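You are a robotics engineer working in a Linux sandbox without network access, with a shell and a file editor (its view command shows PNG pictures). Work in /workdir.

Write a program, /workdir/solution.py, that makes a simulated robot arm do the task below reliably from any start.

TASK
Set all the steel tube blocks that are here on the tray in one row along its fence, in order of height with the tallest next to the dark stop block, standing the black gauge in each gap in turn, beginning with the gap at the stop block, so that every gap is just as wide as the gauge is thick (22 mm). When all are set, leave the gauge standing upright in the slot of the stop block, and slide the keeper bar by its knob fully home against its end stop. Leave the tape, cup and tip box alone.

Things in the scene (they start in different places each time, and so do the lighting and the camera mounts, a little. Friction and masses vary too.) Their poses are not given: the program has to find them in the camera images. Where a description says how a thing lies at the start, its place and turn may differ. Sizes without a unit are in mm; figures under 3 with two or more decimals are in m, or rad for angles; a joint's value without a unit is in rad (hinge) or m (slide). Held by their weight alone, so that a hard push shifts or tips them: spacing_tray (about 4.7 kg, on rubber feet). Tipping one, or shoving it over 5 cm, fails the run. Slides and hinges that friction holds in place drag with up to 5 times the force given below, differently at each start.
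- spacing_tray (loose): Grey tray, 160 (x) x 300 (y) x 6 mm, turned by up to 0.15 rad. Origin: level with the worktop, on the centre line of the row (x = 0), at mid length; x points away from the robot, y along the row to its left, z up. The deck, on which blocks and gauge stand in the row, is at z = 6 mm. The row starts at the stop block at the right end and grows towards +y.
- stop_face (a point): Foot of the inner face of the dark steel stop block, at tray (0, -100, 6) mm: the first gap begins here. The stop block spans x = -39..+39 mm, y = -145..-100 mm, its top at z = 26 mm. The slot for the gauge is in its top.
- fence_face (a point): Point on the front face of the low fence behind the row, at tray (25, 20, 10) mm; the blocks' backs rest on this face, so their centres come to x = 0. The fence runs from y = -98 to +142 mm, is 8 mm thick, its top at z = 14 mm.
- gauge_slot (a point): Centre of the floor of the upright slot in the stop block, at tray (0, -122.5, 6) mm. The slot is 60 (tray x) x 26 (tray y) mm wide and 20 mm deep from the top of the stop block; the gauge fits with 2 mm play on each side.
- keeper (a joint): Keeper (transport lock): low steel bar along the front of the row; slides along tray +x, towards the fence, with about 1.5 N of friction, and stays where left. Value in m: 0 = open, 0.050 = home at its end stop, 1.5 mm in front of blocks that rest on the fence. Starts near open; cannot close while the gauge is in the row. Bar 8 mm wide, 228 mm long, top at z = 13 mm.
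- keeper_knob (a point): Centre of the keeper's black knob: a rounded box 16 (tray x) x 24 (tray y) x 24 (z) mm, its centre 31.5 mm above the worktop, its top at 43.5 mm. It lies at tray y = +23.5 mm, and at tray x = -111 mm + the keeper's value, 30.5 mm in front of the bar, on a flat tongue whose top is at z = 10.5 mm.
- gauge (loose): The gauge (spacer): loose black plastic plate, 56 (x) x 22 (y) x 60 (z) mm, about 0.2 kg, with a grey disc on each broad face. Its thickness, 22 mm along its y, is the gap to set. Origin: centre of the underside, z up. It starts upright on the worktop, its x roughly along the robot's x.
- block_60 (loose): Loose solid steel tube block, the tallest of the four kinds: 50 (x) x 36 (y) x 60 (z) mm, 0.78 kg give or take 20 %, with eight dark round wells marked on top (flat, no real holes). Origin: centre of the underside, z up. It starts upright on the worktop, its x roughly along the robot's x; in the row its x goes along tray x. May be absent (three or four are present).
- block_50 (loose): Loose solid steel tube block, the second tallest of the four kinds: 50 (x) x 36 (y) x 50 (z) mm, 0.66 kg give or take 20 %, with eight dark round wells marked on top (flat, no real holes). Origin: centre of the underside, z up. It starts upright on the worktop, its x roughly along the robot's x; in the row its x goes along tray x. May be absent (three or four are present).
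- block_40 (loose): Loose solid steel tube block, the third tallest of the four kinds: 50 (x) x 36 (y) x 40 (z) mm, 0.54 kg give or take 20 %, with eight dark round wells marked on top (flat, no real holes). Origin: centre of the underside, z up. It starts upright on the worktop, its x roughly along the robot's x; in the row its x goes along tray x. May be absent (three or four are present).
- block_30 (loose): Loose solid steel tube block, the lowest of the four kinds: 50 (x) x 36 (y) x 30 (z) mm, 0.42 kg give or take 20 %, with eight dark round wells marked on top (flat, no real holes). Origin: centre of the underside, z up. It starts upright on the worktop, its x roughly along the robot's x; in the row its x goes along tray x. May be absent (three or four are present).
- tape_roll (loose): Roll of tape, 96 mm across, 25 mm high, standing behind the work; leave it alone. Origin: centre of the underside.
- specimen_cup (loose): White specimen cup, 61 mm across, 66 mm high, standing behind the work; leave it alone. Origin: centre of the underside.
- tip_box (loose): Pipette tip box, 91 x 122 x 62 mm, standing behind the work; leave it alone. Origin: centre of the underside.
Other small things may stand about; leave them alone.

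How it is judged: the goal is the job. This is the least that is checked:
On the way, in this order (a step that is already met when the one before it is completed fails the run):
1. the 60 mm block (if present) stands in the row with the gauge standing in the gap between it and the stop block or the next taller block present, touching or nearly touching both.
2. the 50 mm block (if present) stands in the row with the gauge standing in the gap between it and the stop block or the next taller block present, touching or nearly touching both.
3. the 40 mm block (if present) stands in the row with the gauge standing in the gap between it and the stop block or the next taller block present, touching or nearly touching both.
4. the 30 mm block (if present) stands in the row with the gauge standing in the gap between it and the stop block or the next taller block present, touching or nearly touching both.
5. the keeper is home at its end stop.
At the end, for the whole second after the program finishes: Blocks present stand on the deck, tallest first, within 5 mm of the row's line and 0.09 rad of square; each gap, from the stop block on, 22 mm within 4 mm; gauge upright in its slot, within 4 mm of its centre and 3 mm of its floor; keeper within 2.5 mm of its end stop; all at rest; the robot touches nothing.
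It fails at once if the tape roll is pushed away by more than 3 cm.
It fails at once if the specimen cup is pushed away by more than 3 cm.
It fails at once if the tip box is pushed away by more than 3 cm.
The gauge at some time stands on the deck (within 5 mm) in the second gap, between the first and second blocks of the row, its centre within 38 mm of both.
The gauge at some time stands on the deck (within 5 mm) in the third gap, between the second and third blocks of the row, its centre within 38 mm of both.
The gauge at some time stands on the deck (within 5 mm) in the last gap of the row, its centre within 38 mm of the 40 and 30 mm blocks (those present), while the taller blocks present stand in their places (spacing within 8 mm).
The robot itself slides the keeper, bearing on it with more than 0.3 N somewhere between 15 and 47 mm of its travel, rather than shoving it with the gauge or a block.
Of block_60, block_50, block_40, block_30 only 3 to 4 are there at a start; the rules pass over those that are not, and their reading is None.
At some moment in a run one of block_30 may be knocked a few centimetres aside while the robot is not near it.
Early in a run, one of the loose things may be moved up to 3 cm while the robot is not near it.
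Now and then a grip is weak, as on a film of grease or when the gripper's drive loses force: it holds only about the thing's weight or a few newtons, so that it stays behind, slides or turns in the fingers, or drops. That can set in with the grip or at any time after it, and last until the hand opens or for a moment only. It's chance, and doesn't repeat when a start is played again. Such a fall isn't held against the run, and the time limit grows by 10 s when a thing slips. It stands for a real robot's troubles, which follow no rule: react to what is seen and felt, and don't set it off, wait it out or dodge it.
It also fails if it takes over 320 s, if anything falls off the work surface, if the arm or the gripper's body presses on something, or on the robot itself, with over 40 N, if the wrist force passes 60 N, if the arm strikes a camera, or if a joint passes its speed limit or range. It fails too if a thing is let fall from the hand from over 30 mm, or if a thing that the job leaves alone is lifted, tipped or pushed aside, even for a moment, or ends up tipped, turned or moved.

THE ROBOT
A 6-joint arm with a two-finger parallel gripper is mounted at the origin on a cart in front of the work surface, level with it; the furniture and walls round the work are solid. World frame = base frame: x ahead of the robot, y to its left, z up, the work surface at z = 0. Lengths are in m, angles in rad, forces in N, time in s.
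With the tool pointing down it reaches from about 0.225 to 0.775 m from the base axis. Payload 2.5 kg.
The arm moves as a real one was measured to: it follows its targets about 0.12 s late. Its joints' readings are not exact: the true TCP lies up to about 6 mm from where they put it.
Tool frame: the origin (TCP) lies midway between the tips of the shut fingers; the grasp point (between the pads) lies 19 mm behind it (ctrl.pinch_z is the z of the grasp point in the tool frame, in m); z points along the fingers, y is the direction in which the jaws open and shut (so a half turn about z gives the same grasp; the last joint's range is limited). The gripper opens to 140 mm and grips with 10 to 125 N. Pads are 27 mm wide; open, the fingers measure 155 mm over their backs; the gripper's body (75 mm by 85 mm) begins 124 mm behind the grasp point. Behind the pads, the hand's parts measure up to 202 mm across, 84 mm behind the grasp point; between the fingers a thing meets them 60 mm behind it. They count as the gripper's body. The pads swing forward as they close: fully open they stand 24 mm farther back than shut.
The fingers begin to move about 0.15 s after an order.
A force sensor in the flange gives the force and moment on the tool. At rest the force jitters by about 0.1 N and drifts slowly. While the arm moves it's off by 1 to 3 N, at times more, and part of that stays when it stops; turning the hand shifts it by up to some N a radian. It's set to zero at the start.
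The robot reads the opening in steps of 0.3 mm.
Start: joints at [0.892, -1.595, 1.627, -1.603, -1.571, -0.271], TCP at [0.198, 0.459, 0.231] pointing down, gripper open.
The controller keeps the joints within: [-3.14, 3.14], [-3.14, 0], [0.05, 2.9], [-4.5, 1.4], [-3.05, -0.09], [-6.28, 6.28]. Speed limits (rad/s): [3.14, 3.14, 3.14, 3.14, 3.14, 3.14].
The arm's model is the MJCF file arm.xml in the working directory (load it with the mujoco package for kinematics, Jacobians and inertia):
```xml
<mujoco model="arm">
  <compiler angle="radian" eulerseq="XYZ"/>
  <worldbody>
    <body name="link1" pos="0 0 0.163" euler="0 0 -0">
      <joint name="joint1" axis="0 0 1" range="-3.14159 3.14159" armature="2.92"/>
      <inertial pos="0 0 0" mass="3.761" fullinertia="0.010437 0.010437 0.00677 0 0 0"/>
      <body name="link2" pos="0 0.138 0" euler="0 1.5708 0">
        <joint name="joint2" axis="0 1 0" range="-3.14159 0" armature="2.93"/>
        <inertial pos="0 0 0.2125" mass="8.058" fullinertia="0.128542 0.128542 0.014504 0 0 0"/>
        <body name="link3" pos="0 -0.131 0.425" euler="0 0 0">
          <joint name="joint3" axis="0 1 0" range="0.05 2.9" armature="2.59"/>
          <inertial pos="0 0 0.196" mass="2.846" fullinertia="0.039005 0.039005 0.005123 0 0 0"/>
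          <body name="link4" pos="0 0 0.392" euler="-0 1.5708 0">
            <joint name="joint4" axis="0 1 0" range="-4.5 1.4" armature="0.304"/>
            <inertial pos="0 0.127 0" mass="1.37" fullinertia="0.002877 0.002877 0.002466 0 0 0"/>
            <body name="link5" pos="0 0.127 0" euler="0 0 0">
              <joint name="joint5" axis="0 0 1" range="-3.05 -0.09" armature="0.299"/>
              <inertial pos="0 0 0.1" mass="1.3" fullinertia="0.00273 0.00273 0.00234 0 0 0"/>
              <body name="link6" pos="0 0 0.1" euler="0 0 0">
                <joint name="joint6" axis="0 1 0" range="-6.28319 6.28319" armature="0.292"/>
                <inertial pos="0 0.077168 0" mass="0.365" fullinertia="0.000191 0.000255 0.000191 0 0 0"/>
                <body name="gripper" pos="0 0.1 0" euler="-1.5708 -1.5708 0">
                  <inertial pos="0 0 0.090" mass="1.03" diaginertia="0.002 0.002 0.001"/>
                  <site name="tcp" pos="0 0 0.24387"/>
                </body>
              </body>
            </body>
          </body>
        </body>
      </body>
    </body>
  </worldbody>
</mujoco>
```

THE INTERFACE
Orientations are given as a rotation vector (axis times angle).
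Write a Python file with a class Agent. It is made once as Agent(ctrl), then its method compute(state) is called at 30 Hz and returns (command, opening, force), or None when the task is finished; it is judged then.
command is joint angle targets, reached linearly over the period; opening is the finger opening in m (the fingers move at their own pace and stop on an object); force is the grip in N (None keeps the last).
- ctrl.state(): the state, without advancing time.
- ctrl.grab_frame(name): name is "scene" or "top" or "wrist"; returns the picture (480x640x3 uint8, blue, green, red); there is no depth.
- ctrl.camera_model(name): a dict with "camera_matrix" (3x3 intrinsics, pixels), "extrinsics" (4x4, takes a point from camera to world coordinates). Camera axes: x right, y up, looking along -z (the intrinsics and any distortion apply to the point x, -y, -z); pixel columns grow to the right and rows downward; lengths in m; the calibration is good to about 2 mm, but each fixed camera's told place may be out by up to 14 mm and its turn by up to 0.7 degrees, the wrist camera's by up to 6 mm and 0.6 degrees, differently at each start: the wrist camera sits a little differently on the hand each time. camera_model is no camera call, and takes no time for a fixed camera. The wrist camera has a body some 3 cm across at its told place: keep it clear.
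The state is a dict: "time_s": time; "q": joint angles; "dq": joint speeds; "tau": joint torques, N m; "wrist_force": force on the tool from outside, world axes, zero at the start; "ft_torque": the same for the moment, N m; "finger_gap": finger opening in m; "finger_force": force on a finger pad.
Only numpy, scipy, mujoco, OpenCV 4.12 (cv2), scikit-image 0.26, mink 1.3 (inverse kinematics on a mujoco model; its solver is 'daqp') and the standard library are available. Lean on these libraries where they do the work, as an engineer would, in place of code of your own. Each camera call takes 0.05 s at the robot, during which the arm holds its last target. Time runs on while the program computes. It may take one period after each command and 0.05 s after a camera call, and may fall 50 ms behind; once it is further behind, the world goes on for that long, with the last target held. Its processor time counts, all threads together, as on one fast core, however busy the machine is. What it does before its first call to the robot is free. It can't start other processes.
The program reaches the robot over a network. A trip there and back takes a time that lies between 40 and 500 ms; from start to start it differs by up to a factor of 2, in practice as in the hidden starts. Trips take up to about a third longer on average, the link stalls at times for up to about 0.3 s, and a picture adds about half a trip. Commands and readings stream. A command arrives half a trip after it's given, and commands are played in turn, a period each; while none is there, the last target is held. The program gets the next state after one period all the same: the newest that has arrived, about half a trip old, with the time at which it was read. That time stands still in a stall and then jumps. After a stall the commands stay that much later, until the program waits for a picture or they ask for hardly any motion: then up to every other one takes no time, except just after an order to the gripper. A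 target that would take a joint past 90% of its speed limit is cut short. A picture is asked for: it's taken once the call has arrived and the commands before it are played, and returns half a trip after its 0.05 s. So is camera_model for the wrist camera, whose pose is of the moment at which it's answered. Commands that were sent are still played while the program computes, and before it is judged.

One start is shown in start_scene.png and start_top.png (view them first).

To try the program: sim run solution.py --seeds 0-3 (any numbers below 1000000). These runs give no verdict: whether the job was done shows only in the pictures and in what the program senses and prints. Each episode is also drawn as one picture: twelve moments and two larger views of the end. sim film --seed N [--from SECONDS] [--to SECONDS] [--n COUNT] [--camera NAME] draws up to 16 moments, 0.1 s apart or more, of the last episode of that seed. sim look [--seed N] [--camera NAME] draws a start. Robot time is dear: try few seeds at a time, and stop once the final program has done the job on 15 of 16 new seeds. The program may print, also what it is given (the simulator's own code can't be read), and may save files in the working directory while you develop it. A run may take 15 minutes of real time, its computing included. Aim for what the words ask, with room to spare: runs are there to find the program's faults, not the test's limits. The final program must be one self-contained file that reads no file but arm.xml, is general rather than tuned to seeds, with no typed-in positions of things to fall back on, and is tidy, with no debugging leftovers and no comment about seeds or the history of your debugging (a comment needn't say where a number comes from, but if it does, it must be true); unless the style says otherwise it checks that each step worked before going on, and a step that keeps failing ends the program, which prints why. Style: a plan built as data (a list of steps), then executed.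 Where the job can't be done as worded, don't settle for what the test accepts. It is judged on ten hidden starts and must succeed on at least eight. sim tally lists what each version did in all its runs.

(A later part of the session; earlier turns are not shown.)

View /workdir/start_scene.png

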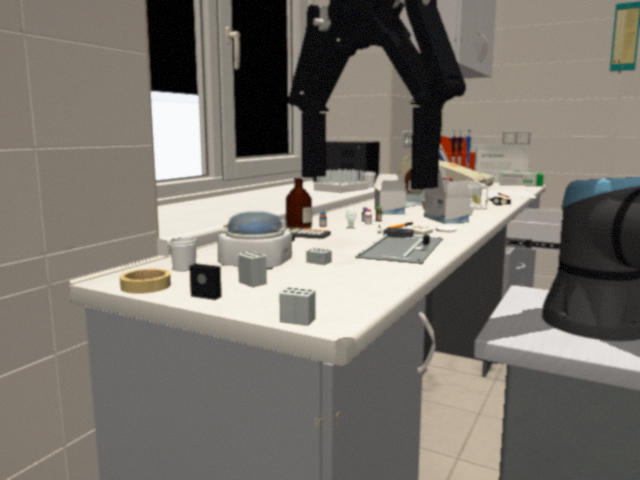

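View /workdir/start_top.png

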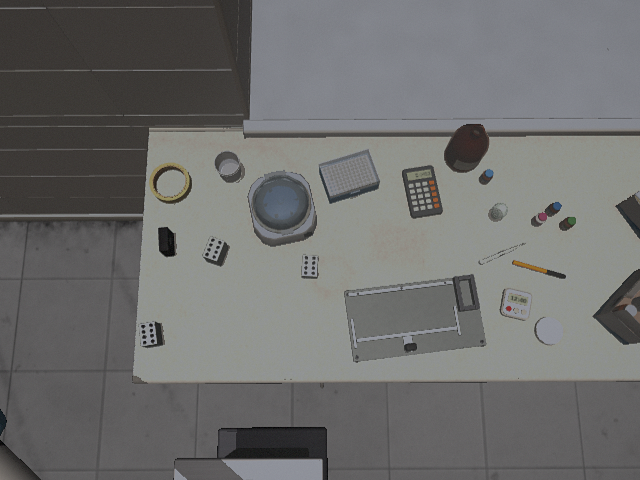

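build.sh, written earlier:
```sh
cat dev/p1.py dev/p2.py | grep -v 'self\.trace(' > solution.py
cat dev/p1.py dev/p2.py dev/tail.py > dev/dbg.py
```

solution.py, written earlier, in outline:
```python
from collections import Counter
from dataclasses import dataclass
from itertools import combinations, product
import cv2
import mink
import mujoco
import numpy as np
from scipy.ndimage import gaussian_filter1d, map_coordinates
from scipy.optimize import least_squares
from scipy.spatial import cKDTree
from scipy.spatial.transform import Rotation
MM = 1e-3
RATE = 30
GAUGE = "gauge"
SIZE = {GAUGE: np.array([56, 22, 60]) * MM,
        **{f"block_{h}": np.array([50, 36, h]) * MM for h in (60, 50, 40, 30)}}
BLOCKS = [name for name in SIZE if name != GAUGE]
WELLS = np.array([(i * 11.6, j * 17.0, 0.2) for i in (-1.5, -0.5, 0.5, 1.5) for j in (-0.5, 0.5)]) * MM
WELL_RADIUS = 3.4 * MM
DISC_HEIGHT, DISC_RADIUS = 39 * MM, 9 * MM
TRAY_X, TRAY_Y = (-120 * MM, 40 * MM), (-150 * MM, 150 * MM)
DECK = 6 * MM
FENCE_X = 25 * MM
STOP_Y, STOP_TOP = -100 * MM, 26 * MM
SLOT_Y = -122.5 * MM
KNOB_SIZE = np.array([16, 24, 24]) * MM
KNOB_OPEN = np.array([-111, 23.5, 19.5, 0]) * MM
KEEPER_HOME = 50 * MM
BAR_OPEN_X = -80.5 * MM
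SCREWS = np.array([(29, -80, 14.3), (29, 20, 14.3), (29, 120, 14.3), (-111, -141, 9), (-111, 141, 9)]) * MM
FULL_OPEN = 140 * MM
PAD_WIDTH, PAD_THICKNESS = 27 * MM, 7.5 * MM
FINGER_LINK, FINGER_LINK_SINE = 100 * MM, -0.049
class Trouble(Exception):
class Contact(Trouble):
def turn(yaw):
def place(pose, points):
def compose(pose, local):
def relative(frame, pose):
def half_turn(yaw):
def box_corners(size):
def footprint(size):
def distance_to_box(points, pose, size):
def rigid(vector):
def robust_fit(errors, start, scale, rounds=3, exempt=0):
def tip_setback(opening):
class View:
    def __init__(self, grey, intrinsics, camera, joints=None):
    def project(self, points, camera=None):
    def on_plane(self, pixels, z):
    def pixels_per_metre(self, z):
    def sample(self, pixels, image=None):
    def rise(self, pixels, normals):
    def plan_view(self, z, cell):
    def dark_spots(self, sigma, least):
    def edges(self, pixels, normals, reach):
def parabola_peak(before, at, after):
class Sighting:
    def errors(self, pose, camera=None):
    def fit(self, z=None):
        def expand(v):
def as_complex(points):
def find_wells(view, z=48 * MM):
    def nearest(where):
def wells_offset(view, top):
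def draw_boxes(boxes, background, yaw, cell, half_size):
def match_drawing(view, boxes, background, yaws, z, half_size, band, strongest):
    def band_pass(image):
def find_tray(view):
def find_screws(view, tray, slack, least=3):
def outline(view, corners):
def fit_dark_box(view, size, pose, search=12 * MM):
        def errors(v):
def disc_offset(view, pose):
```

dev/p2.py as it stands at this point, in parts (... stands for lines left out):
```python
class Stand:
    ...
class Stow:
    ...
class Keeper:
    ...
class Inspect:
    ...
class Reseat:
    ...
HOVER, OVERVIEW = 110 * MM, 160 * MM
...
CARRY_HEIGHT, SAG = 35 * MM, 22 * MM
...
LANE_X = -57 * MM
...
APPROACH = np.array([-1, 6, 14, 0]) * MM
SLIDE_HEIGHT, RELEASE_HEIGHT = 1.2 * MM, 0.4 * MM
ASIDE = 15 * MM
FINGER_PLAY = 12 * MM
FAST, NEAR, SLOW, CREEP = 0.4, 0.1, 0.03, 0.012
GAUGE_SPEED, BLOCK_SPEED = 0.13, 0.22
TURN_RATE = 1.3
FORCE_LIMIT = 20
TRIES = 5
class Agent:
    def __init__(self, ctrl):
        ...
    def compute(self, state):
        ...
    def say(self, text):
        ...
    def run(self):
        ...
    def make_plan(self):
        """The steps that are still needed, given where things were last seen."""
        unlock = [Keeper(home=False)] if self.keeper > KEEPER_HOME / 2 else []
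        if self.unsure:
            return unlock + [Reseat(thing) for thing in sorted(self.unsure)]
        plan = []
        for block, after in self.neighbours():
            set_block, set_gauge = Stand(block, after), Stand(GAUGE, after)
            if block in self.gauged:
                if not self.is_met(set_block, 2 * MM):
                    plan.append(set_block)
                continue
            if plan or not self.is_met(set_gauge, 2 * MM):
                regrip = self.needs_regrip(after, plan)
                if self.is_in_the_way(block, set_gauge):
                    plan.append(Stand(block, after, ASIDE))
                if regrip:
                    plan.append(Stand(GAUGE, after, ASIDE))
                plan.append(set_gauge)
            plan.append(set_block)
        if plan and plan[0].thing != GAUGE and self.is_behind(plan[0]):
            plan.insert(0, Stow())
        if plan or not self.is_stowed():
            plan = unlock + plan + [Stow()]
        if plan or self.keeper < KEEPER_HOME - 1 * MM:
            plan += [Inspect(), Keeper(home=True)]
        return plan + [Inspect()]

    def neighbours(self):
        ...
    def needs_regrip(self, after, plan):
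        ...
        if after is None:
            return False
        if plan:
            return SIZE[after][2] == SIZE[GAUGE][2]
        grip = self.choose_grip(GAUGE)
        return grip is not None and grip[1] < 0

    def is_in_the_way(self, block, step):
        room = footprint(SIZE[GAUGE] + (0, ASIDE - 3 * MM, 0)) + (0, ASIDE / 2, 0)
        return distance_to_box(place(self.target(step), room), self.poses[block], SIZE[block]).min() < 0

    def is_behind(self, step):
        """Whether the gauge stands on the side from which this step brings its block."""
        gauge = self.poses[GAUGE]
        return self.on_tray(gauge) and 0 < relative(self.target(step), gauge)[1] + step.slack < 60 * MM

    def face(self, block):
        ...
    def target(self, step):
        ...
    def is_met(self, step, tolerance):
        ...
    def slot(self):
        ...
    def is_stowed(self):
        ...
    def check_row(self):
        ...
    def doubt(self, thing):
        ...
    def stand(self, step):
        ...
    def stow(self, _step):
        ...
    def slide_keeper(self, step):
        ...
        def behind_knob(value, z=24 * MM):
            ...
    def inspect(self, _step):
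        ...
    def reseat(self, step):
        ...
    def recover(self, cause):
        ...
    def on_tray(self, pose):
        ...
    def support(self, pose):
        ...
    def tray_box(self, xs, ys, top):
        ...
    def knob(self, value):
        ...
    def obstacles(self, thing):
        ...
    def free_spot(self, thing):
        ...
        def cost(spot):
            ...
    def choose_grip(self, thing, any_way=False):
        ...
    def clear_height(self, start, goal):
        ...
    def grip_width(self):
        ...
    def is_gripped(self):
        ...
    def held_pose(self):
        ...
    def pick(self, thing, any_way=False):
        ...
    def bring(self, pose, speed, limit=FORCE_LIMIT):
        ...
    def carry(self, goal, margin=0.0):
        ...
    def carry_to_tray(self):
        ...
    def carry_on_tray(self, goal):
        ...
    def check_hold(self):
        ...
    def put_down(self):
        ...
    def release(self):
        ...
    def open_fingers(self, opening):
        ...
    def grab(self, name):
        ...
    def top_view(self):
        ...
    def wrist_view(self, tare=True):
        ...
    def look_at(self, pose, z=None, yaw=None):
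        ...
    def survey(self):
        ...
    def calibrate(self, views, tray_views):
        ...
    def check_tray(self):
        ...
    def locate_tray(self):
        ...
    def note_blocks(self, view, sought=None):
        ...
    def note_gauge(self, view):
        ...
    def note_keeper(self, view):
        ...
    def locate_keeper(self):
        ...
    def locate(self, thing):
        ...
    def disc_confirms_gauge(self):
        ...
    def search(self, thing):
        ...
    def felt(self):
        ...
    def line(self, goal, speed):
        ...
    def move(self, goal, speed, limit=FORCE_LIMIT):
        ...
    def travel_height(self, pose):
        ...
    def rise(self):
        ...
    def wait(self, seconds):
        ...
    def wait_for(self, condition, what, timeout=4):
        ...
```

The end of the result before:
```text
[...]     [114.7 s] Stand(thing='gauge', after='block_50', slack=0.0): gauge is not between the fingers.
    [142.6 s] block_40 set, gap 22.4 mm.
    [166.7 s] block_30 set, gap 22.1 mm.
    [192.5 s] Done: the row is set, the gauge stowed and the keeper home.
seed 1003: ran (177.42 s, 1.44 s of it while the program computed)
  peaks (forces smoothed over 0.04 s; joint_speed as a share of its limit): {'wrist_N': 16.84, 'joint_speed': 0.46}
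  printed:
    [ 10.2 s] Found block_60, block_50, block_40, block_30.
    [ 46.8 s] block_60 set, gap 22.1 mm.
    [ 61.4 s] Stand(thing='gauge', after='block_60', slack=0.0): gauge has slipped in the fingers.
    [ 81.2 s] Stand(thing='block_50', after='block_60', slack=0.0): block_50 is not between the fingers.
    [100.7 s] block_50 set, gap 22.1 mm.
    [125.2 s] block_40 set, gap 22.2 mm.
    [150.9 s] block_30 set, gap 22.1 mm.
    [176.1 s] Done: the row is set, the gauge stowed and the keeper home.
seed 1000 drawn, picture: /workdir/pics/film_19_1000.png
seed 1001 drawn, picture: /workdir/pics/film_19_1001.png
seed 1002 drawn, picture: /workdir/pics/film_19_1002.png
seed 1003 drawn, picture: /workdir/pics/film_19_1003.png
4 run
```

```bash
cd /workdir; sim film --seed 1002 --from 46 --to 69.5 --n 16 --camera wrist; sim film --seed 1002 --from 67.6 --to 69.1 --n 16 --camera wrist; cat > ends.py <<'E'
import cv2,numpy as np,sys,glob,os
fs=[max(glob.glob(f'pics/film_*_{s}.png'),key=os.path.getmtime) for s in sys.argv[1:]]
im=[cv2.imread(f)[675:] for f in fs]
im=[np.hstack([i[:330,200:480],i[90:420,660:1200]]) for i in im]
for i,s in zip(im,sys.argv[1:]): cv2.putText(i,s,(290,25),0,.8,(0,0,255),2)
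cv2.imwrite('m.png',np.vstack([np.hstack(im[i:i+2]) for i in range(0,len(im),2)]))
E
python ends.py 1000 1001 1002 1003; ls pics | grep part
```

View /workdir/m.png

```text
picture: /workdir/pics/part_2_1002.png
picture: /workdir/pics/part_3_1002.png
part_0_23.png
part_1_21.png
part_2_1002.png
part_3_1002.png
```

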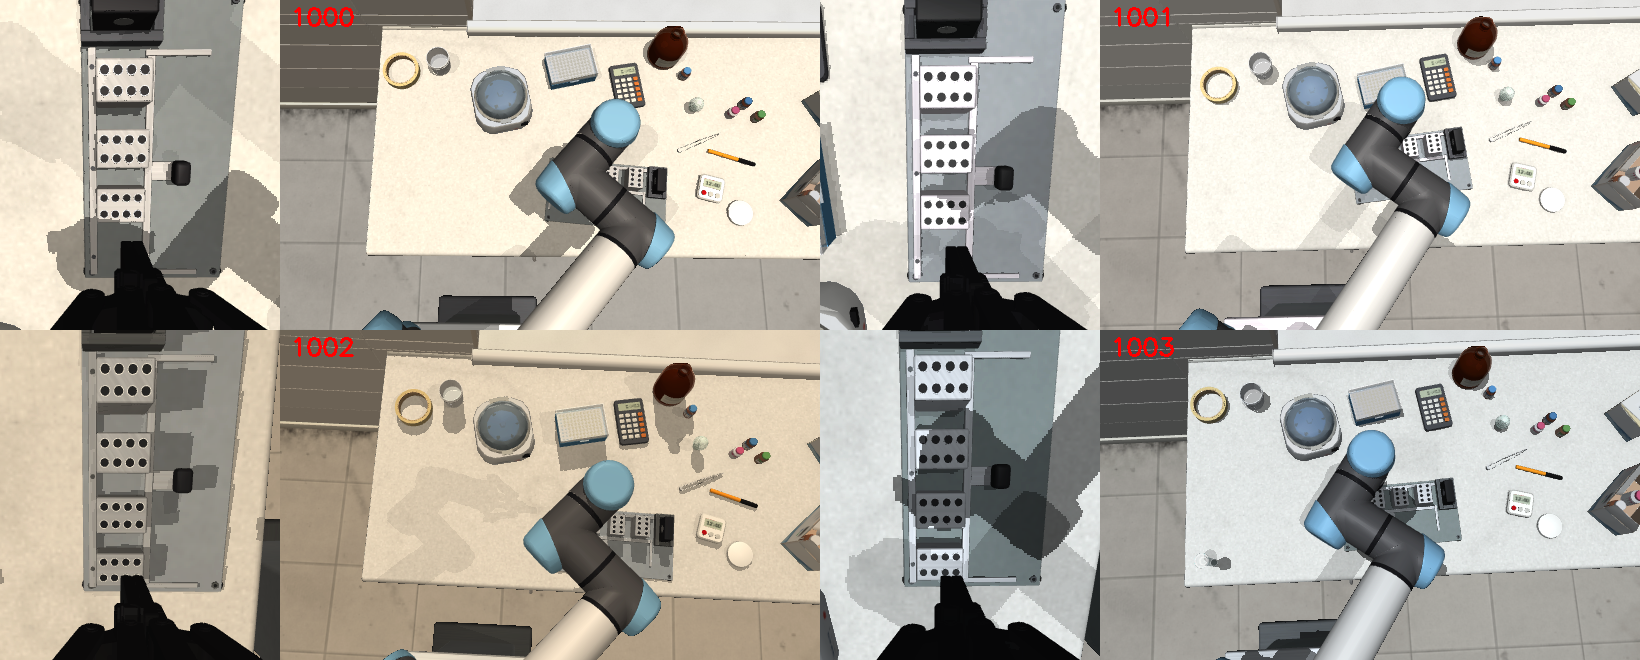

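View /workdir/pics/part_2_1002.png

View /workdir/pics/part_3_1002.png

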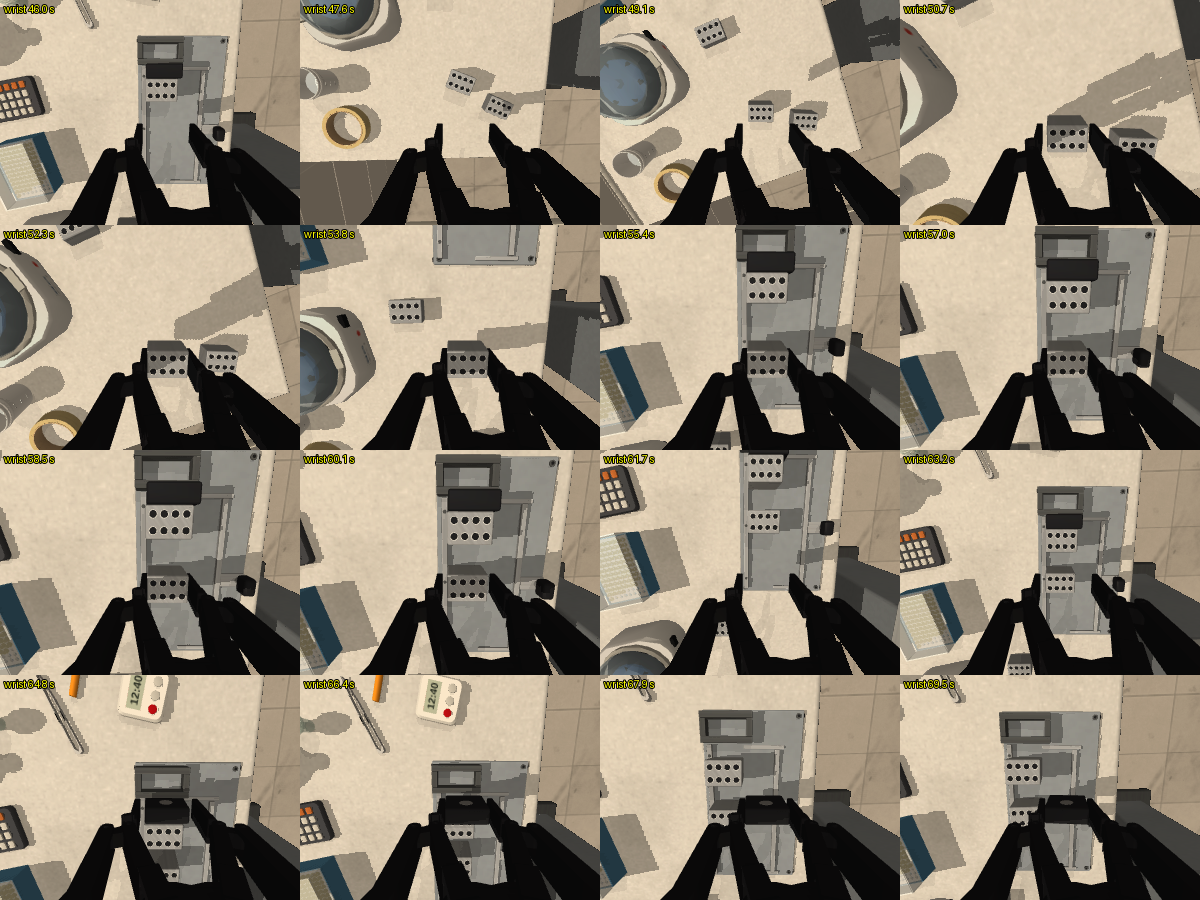

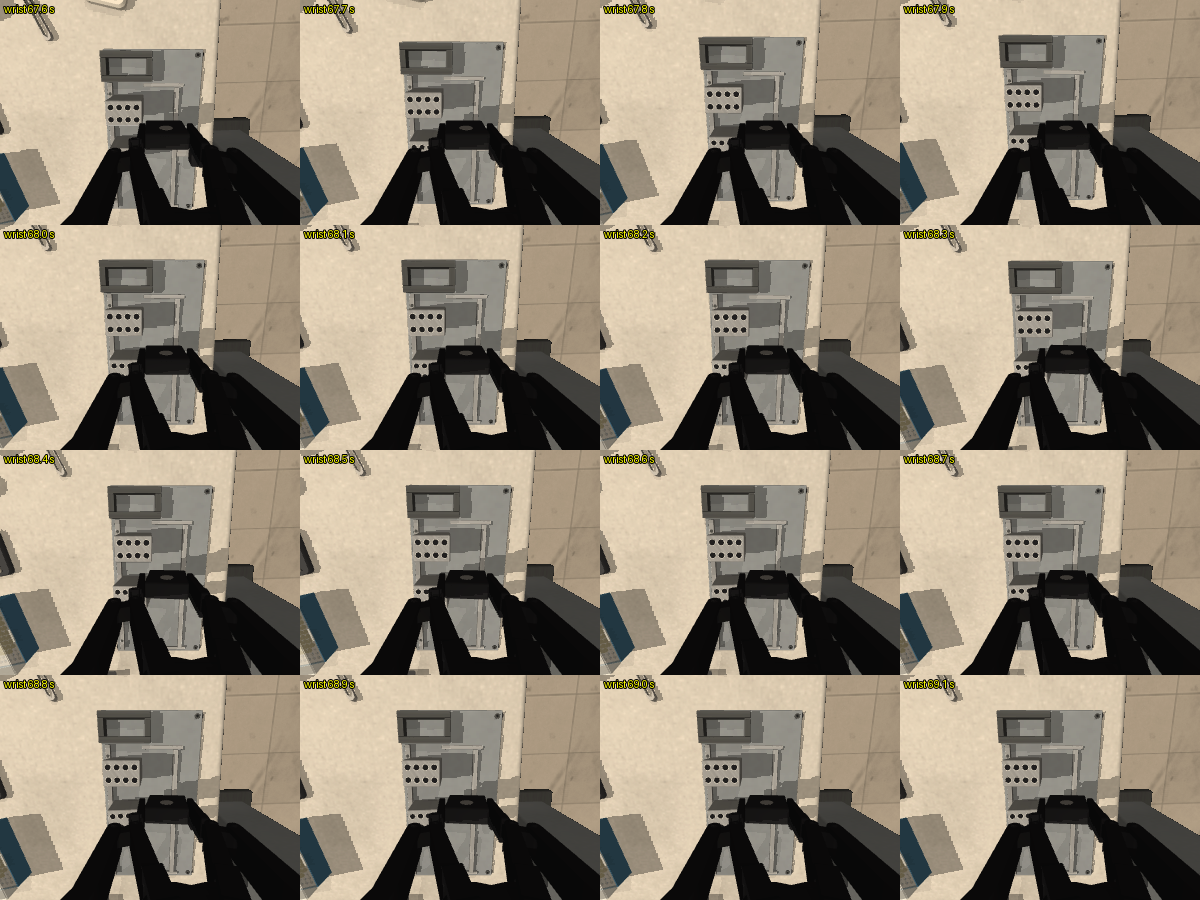

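```bash
cd /workdir/dev; python - <<'E'
def sub(s,a,b):
    assert s.count(a)==1,(s.count(a),a); return s.replace(a,b)
def between(s,a,b,new):
    i=s.index(a); j=s.index(b,i); return s[:i]+new+s[j:]
s=open('p2.py').read()
s=sub(s,"""                if self.is_in_the_way(block, set_gauge):
                    plan.append(Stand(block, after, ASIDE))
""","""                room = 2 * ASIDE if regrip else ASIDE
                if self.is_in_the_way(block, room):
                    plan.append(Stand(block, after, room))
""")
s=between(s,"    def is_in_the_way(","    def is_behind(",'''    def is_in_the_way(self, block, room):
        """Whether a block stands where the gauge will go before it, or in the room that the gauge needs."""
        thickness = SIZE[GAUGE][1]
        start = STOP_Y + self.row.index(block) * (thickness + SIZE[block][1])
        space = self.tray_box((FENCE_X - SIZE[GAUGE][0], FENCE_X), (start, start + thickness + room - 3 * MM), DECK)
        return distance_to_box(place(self.poses[block], footprint(SIZE[block])), *space).min() < 0

''')
open('p2.py','w').write(s)
E
cd ..; sh build.sh; cat > dev/tplan.py <<'E'
import sys; sys.path.insert(0,'.')
from solution import *
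class C:
    def state(s): return dict(q=[0.892,-1.595,1.627,-1.603,-1.571,-0.271],time_s=0)
a=Agent(C()); rng=np.random.default_rng(0); plans=Counter()
short=lambda p:' '.join(f"{s.thing[-2:]}{'+%d'%round(s.slack/MM) if s.slack else ''}" if isinstance(s,Stand) else type(s).__name__+str(getattr(s,'home',''))[:1] for s in p)
for t in range(1500):
    a.tray=np.array([rng.uniform(.46,.58),rng.uniform(-.35,-.2),0,rng.uniform(-.15,.15)]); drop=rng.integers(5)
    a.row=[b for k,b in enumerate(BLOCKS) if k!=drop]; a.gauged=set()
    a.poses={n:np.array([rng.uniform(.36,.68),rng.uniform(a.tray[1]+.21,.24),0,rng.uniform(-.6,.6)]) for n in a.row+[GAUGE]}
    plans[short(a.make_plan())]+=1
for p,n in plans.items(): print(n,p)
def state(n,gauge_after,shift=None,keeper=0,extra=None):
    a.row=list(BLOCKS); a.keeper=keeper; a.gauged=set(); a.unsure=set()
    a.poses={b:np.array([.5,.06*k,0,0]) for k,b in enumerate(BLOCKS)}
    for b,af in a.neighbours()[:n]: a.poses[b]=a.target(Stand(b,af)); a.gauged.add(b)
    a.poses[GAUGE]=a.slot() if gauge_after=='slot' else a.target(Stand(GAUGE,gauge_after))
    if extra: a.poses[extra[0]]=a.target(Stand(*extra))
    if shift: a.poses[shift[0]]=compose(a.poses[shift[0]],(0,shift[1],0,0))
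    try: a.check_row()
    except Trouble: pass
    print(n,gauge_after,shift,extra,'->',short(a.make_plan()))
state(1,None); state(1,'block_60'); state(1,None,extra=('block_50','block_60',.015)); state(2,'block_50',('block_50',-.003))
state(4,'slot',('block_30',-.01),.05); state(4,'slot',('block_30',.02)); state(4,'slot',keeper=.05); state(4,'slot',('block_50',.003))
E
python dev/tplan.py; sim film --seed 1003 --from 58.2 --to 61.5 --n 12 --camera wrist
```

View /workdir/pics/part_4_1003.png

```text
299 ge 50 ge 40 ge 30 Stow Inspect KeeperT Inspect
308 ge 60 ge+15 ge 50 ge 40 ge 30 Stow Inspect KeeperT Inspect
298 ge 60 ge+15 ge 50 ge 30 Stow Inspect KeeperT Inspect
316 ge 60 ge+15 ge 40 ge 30 Stow Inspect KeeperT Inspect
279 ge 60 ge+15 ge 50 ge 40 Stow Inspect KeeperT Inspect
1 None None None -> ge+15 ge 50 ge 40 ge 30 Stow Inspect KeeperT Inspect
1 block_60 None None -> 50 ge 40 ge 30 Stow Inspect KeeperT Inspect
1 None None ('block_50', 'block_60', 0.015) -> 50+30 ge+15 ge 50 ge 40 ge 30 Stow Inspect KeeperT Inspect
2 block_50 ('block_50', -0.003) None -> Stow 50+15 ge 50 ge 40 ge 30 Stow Inspect KeeperT Inspect
4 slot ('block_30', -0.01) None -> KeeperF 30+15 ge 30 Stow Inspect KeeperT Inspect
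4 slot ('block_30', 0.02) None -> ge 30 Stow Inspect KeeperT Inspect
4 slot None None -> Inspect
4 slot ('block_50', 0.003) None -> 50 40 Stow Inspect KeeperT Inspect
picture: /workdir/pics/part_4_1003.png
```

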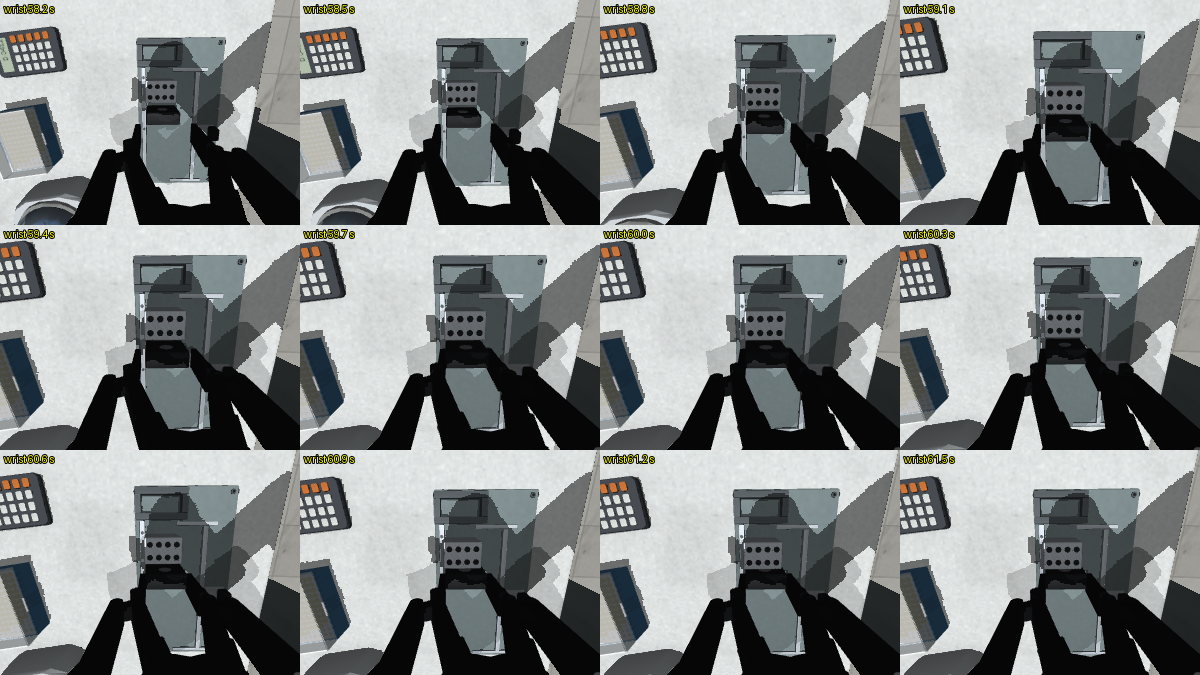

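```bash
cd /workdir; md5sum solution.py; sim run solution.py --seeds 2000-2003 > f1.txt; sim run solution.py --seeds 2004-2007 > f2.txt; cat f1.txt f2.txt | grep -v drawn; python ends.py 2000 2001 2002 2003 2004 2005 2006 2007
```

View /workdir/m.png

```text
8021272d59b4ffb8a977a3fceee1dc5c  solution.py
seed 2000: ran (77.87 s, 1.18 s of it while the program computed)
  peaks (forces smoothed over 0.04 s; joint_speed as a share of its limit): {'wrist_N': 15.76, 'joint_speed': 0.46}
  printed:
    [ 10.5 s] Found block_60, block_50, block_40, block_30.
    [ 24.9 s] Stand(thing='gauge', after=None, slack=0.0): gauge has slipped in the fingers.
    [ 37.1 s] Stand(thing='gauge', after=None, slack=0.0): gauge has slipped in the fingers.
    [ 49.4 s] Stand(thing='gauge', after=None, slack=0.0): gauge has slipped in the fingers.
    [ 61.6 s] Stand(thing='gauge', after=None, slack=0.0): gauge has slipped in the fingers.
    [ 62.5 s] While putting gauge down: gauge is not between the fingers.
    [ 68.4 s] Stand(thing='gauge', after=None, slack=0.0): gauge has slipped in the fingers.
    [ 76.5 s] Stopped: Stand(thing='gauge', after=None, slack=0.0) failed 5 times.
seed 2001: ran (138.37 s, 1.48 s of it while the program computed)
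  peaks (forces smoothed over 0.04 s; joint_speed as a share of its limit): {'wrist_N': 19.68, 'joint_speed': 0.46}
  printed:
    [ 10.2 s] Found block_50, block_40, block_30.
    [ 37.9 s] Stand(thing='block_50', after=None, slack=0.0): block_50 is not between the fingers.
    [ 60.2 s] block_50 set, gap 22.1 mm.
    [ 85.8 s] block_40 set, gap 22.2 mm.
    [112.0 s] block_30 set, gap 22.1 mm.
    [137.1 s] Done: the row is set, the gauge stowed and the keeper home.
seed 2002: ran (125.02 s, 1.46 s of it while the program computed)
  peaks (forces smoothed over 0.04 s; joint_speed as a share of its limit): {'wrist_N': 13.97, 'joint_speed': 0.46}
  printed:
    [ 10.8 s] Found block_50, block_40, block_30.
    [ 47.4 s] block_50 set, gap 22.2 mm.
    [ 73.7 s] block_40 set, gap 22.0 mm.
    [ 99.2 s] block_30 set, gap 22.4 mm.
    [123.7 s] Done: the row is set, the gauge stowed and the keeper home.
seed 2003: ran (185.94 s, 1.26 s of it while the program computed)
  peaks (forces smoothed over 0.04 s; joint_speed as a share of its limit): {'wrist_N': 14.07, 'joint_speed': 0.46}
  printed:
    [ 10.9 s] Found block_60, block_50, block_40, block_30.
    [ 49.3 s] block_60 set, gap 22.1 mm.
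    [ 85.2 s] block_50 set, gap 22.3 mm.
    [102.0 s] Stand(thing='block_40', after='block_50', slack=0.0): block_40 is not between the fingers.
    [112.6 s] Stand(thing='block_40', after='block_50', slack=0.0): block_40 is not between the fingers.
    [133.2 s] block_40 set, gap 22.1 mm.
    [158.1 s] block_30 set, gap 22.2 mm.
    [184.6 s] Done: the row is set, the gauge stowed and the keeper home.
4 run
seed 2004: ran (160.27 s, 1.63 s of it while the program computed)
  peaks (forces smoothed over 0.04 s; joint_speed as a share of its limit): {'wrist_N': 13.28, 'joint_speed': 0.46}
  printed:
    [ 10.4 s] Found block_60, block_50, block_40, block_30.
    [ 46.8 s] block_60 set, gap 22.1 mm.
    [ 80.1 s] block_50 set, gap 22.3 mm.
    [105.3 s] block_40 set, gap 22.3 mm.
    [108.2 s] Stand(thing='gauge', after='block_40', slack=0.0): gauge is not between the fingers.
    [134.1 s] block_30 set, gap 22.3 mm.
    [158.9 s] Done: the row is set, the gauge stowed and the keeper home.
seed 2005: ran (136.59 s, 1.19 s of it while the program computed)
  peaks (forces smoothed over 0.04 s; joint_speed as a share of its limit): {'wrist_N': 14.83, 'joint_speed': 0.49}
  printed:
    [ 11.1 s] Found block_60, block_50, block_30.
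    [ 48.4 s] block_60 set, gap 22.2 mm.
    [ 83.6 s] block_50 set, gap 22.2 mm.
    [109.7 s] block_30 set, gap 22.1 mm.
    [135.3 s] Done: the row is set, the gauge stowed and the keeper home.
seed 2006: ran (173.79 s, 1.51 s of it while the program computed)
  peaks (forces smoothed over 0.04 s; joint_speed as a share of its limit): {'wrist_N': 13.65, 'joint_speed': 0.46}
  printed:
    [ 10.7 s] Found block_60, block_50, block_40, block_30.
    [ 46.6 s] block_60 set, gap 22.2 mm.
    [ 75.9 s] Stand(thing='block_50', after='block_60', slack=0.0): block_50 has slipped in the fingers.
    [ 95.8 s] block_50 set, gap 22.2 mm.
    [121.9 s] block_40 set, gap 22.3 mm.
    [146.0 s] block_30 set, gap 22.1 mm.
    [172.4 s] Done: the row is set, the gauge stowed and the keeper home.
seed 2007: ran (131.68 s, 1.41 s of it while the program computed)
  peaks (forces smoothed over 0.04 s; joint_speed as a share of its limit): {'wrist_N': 12.83, 'joint_speed': 0.47}
  printed:
    [ 10.5 s] Found block_60, block_40, block_30.
    [ 45.1 s] block_60 set, gap 22.1 mm.
    [ 79.7 s] block_40 set, gap 22.2 mm.
    [105.8 s] block_30 set, gap 22.1 mm.
    [130.3 s] Done: the row is set, the gauge stowed and the keeper home.
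4 run
```

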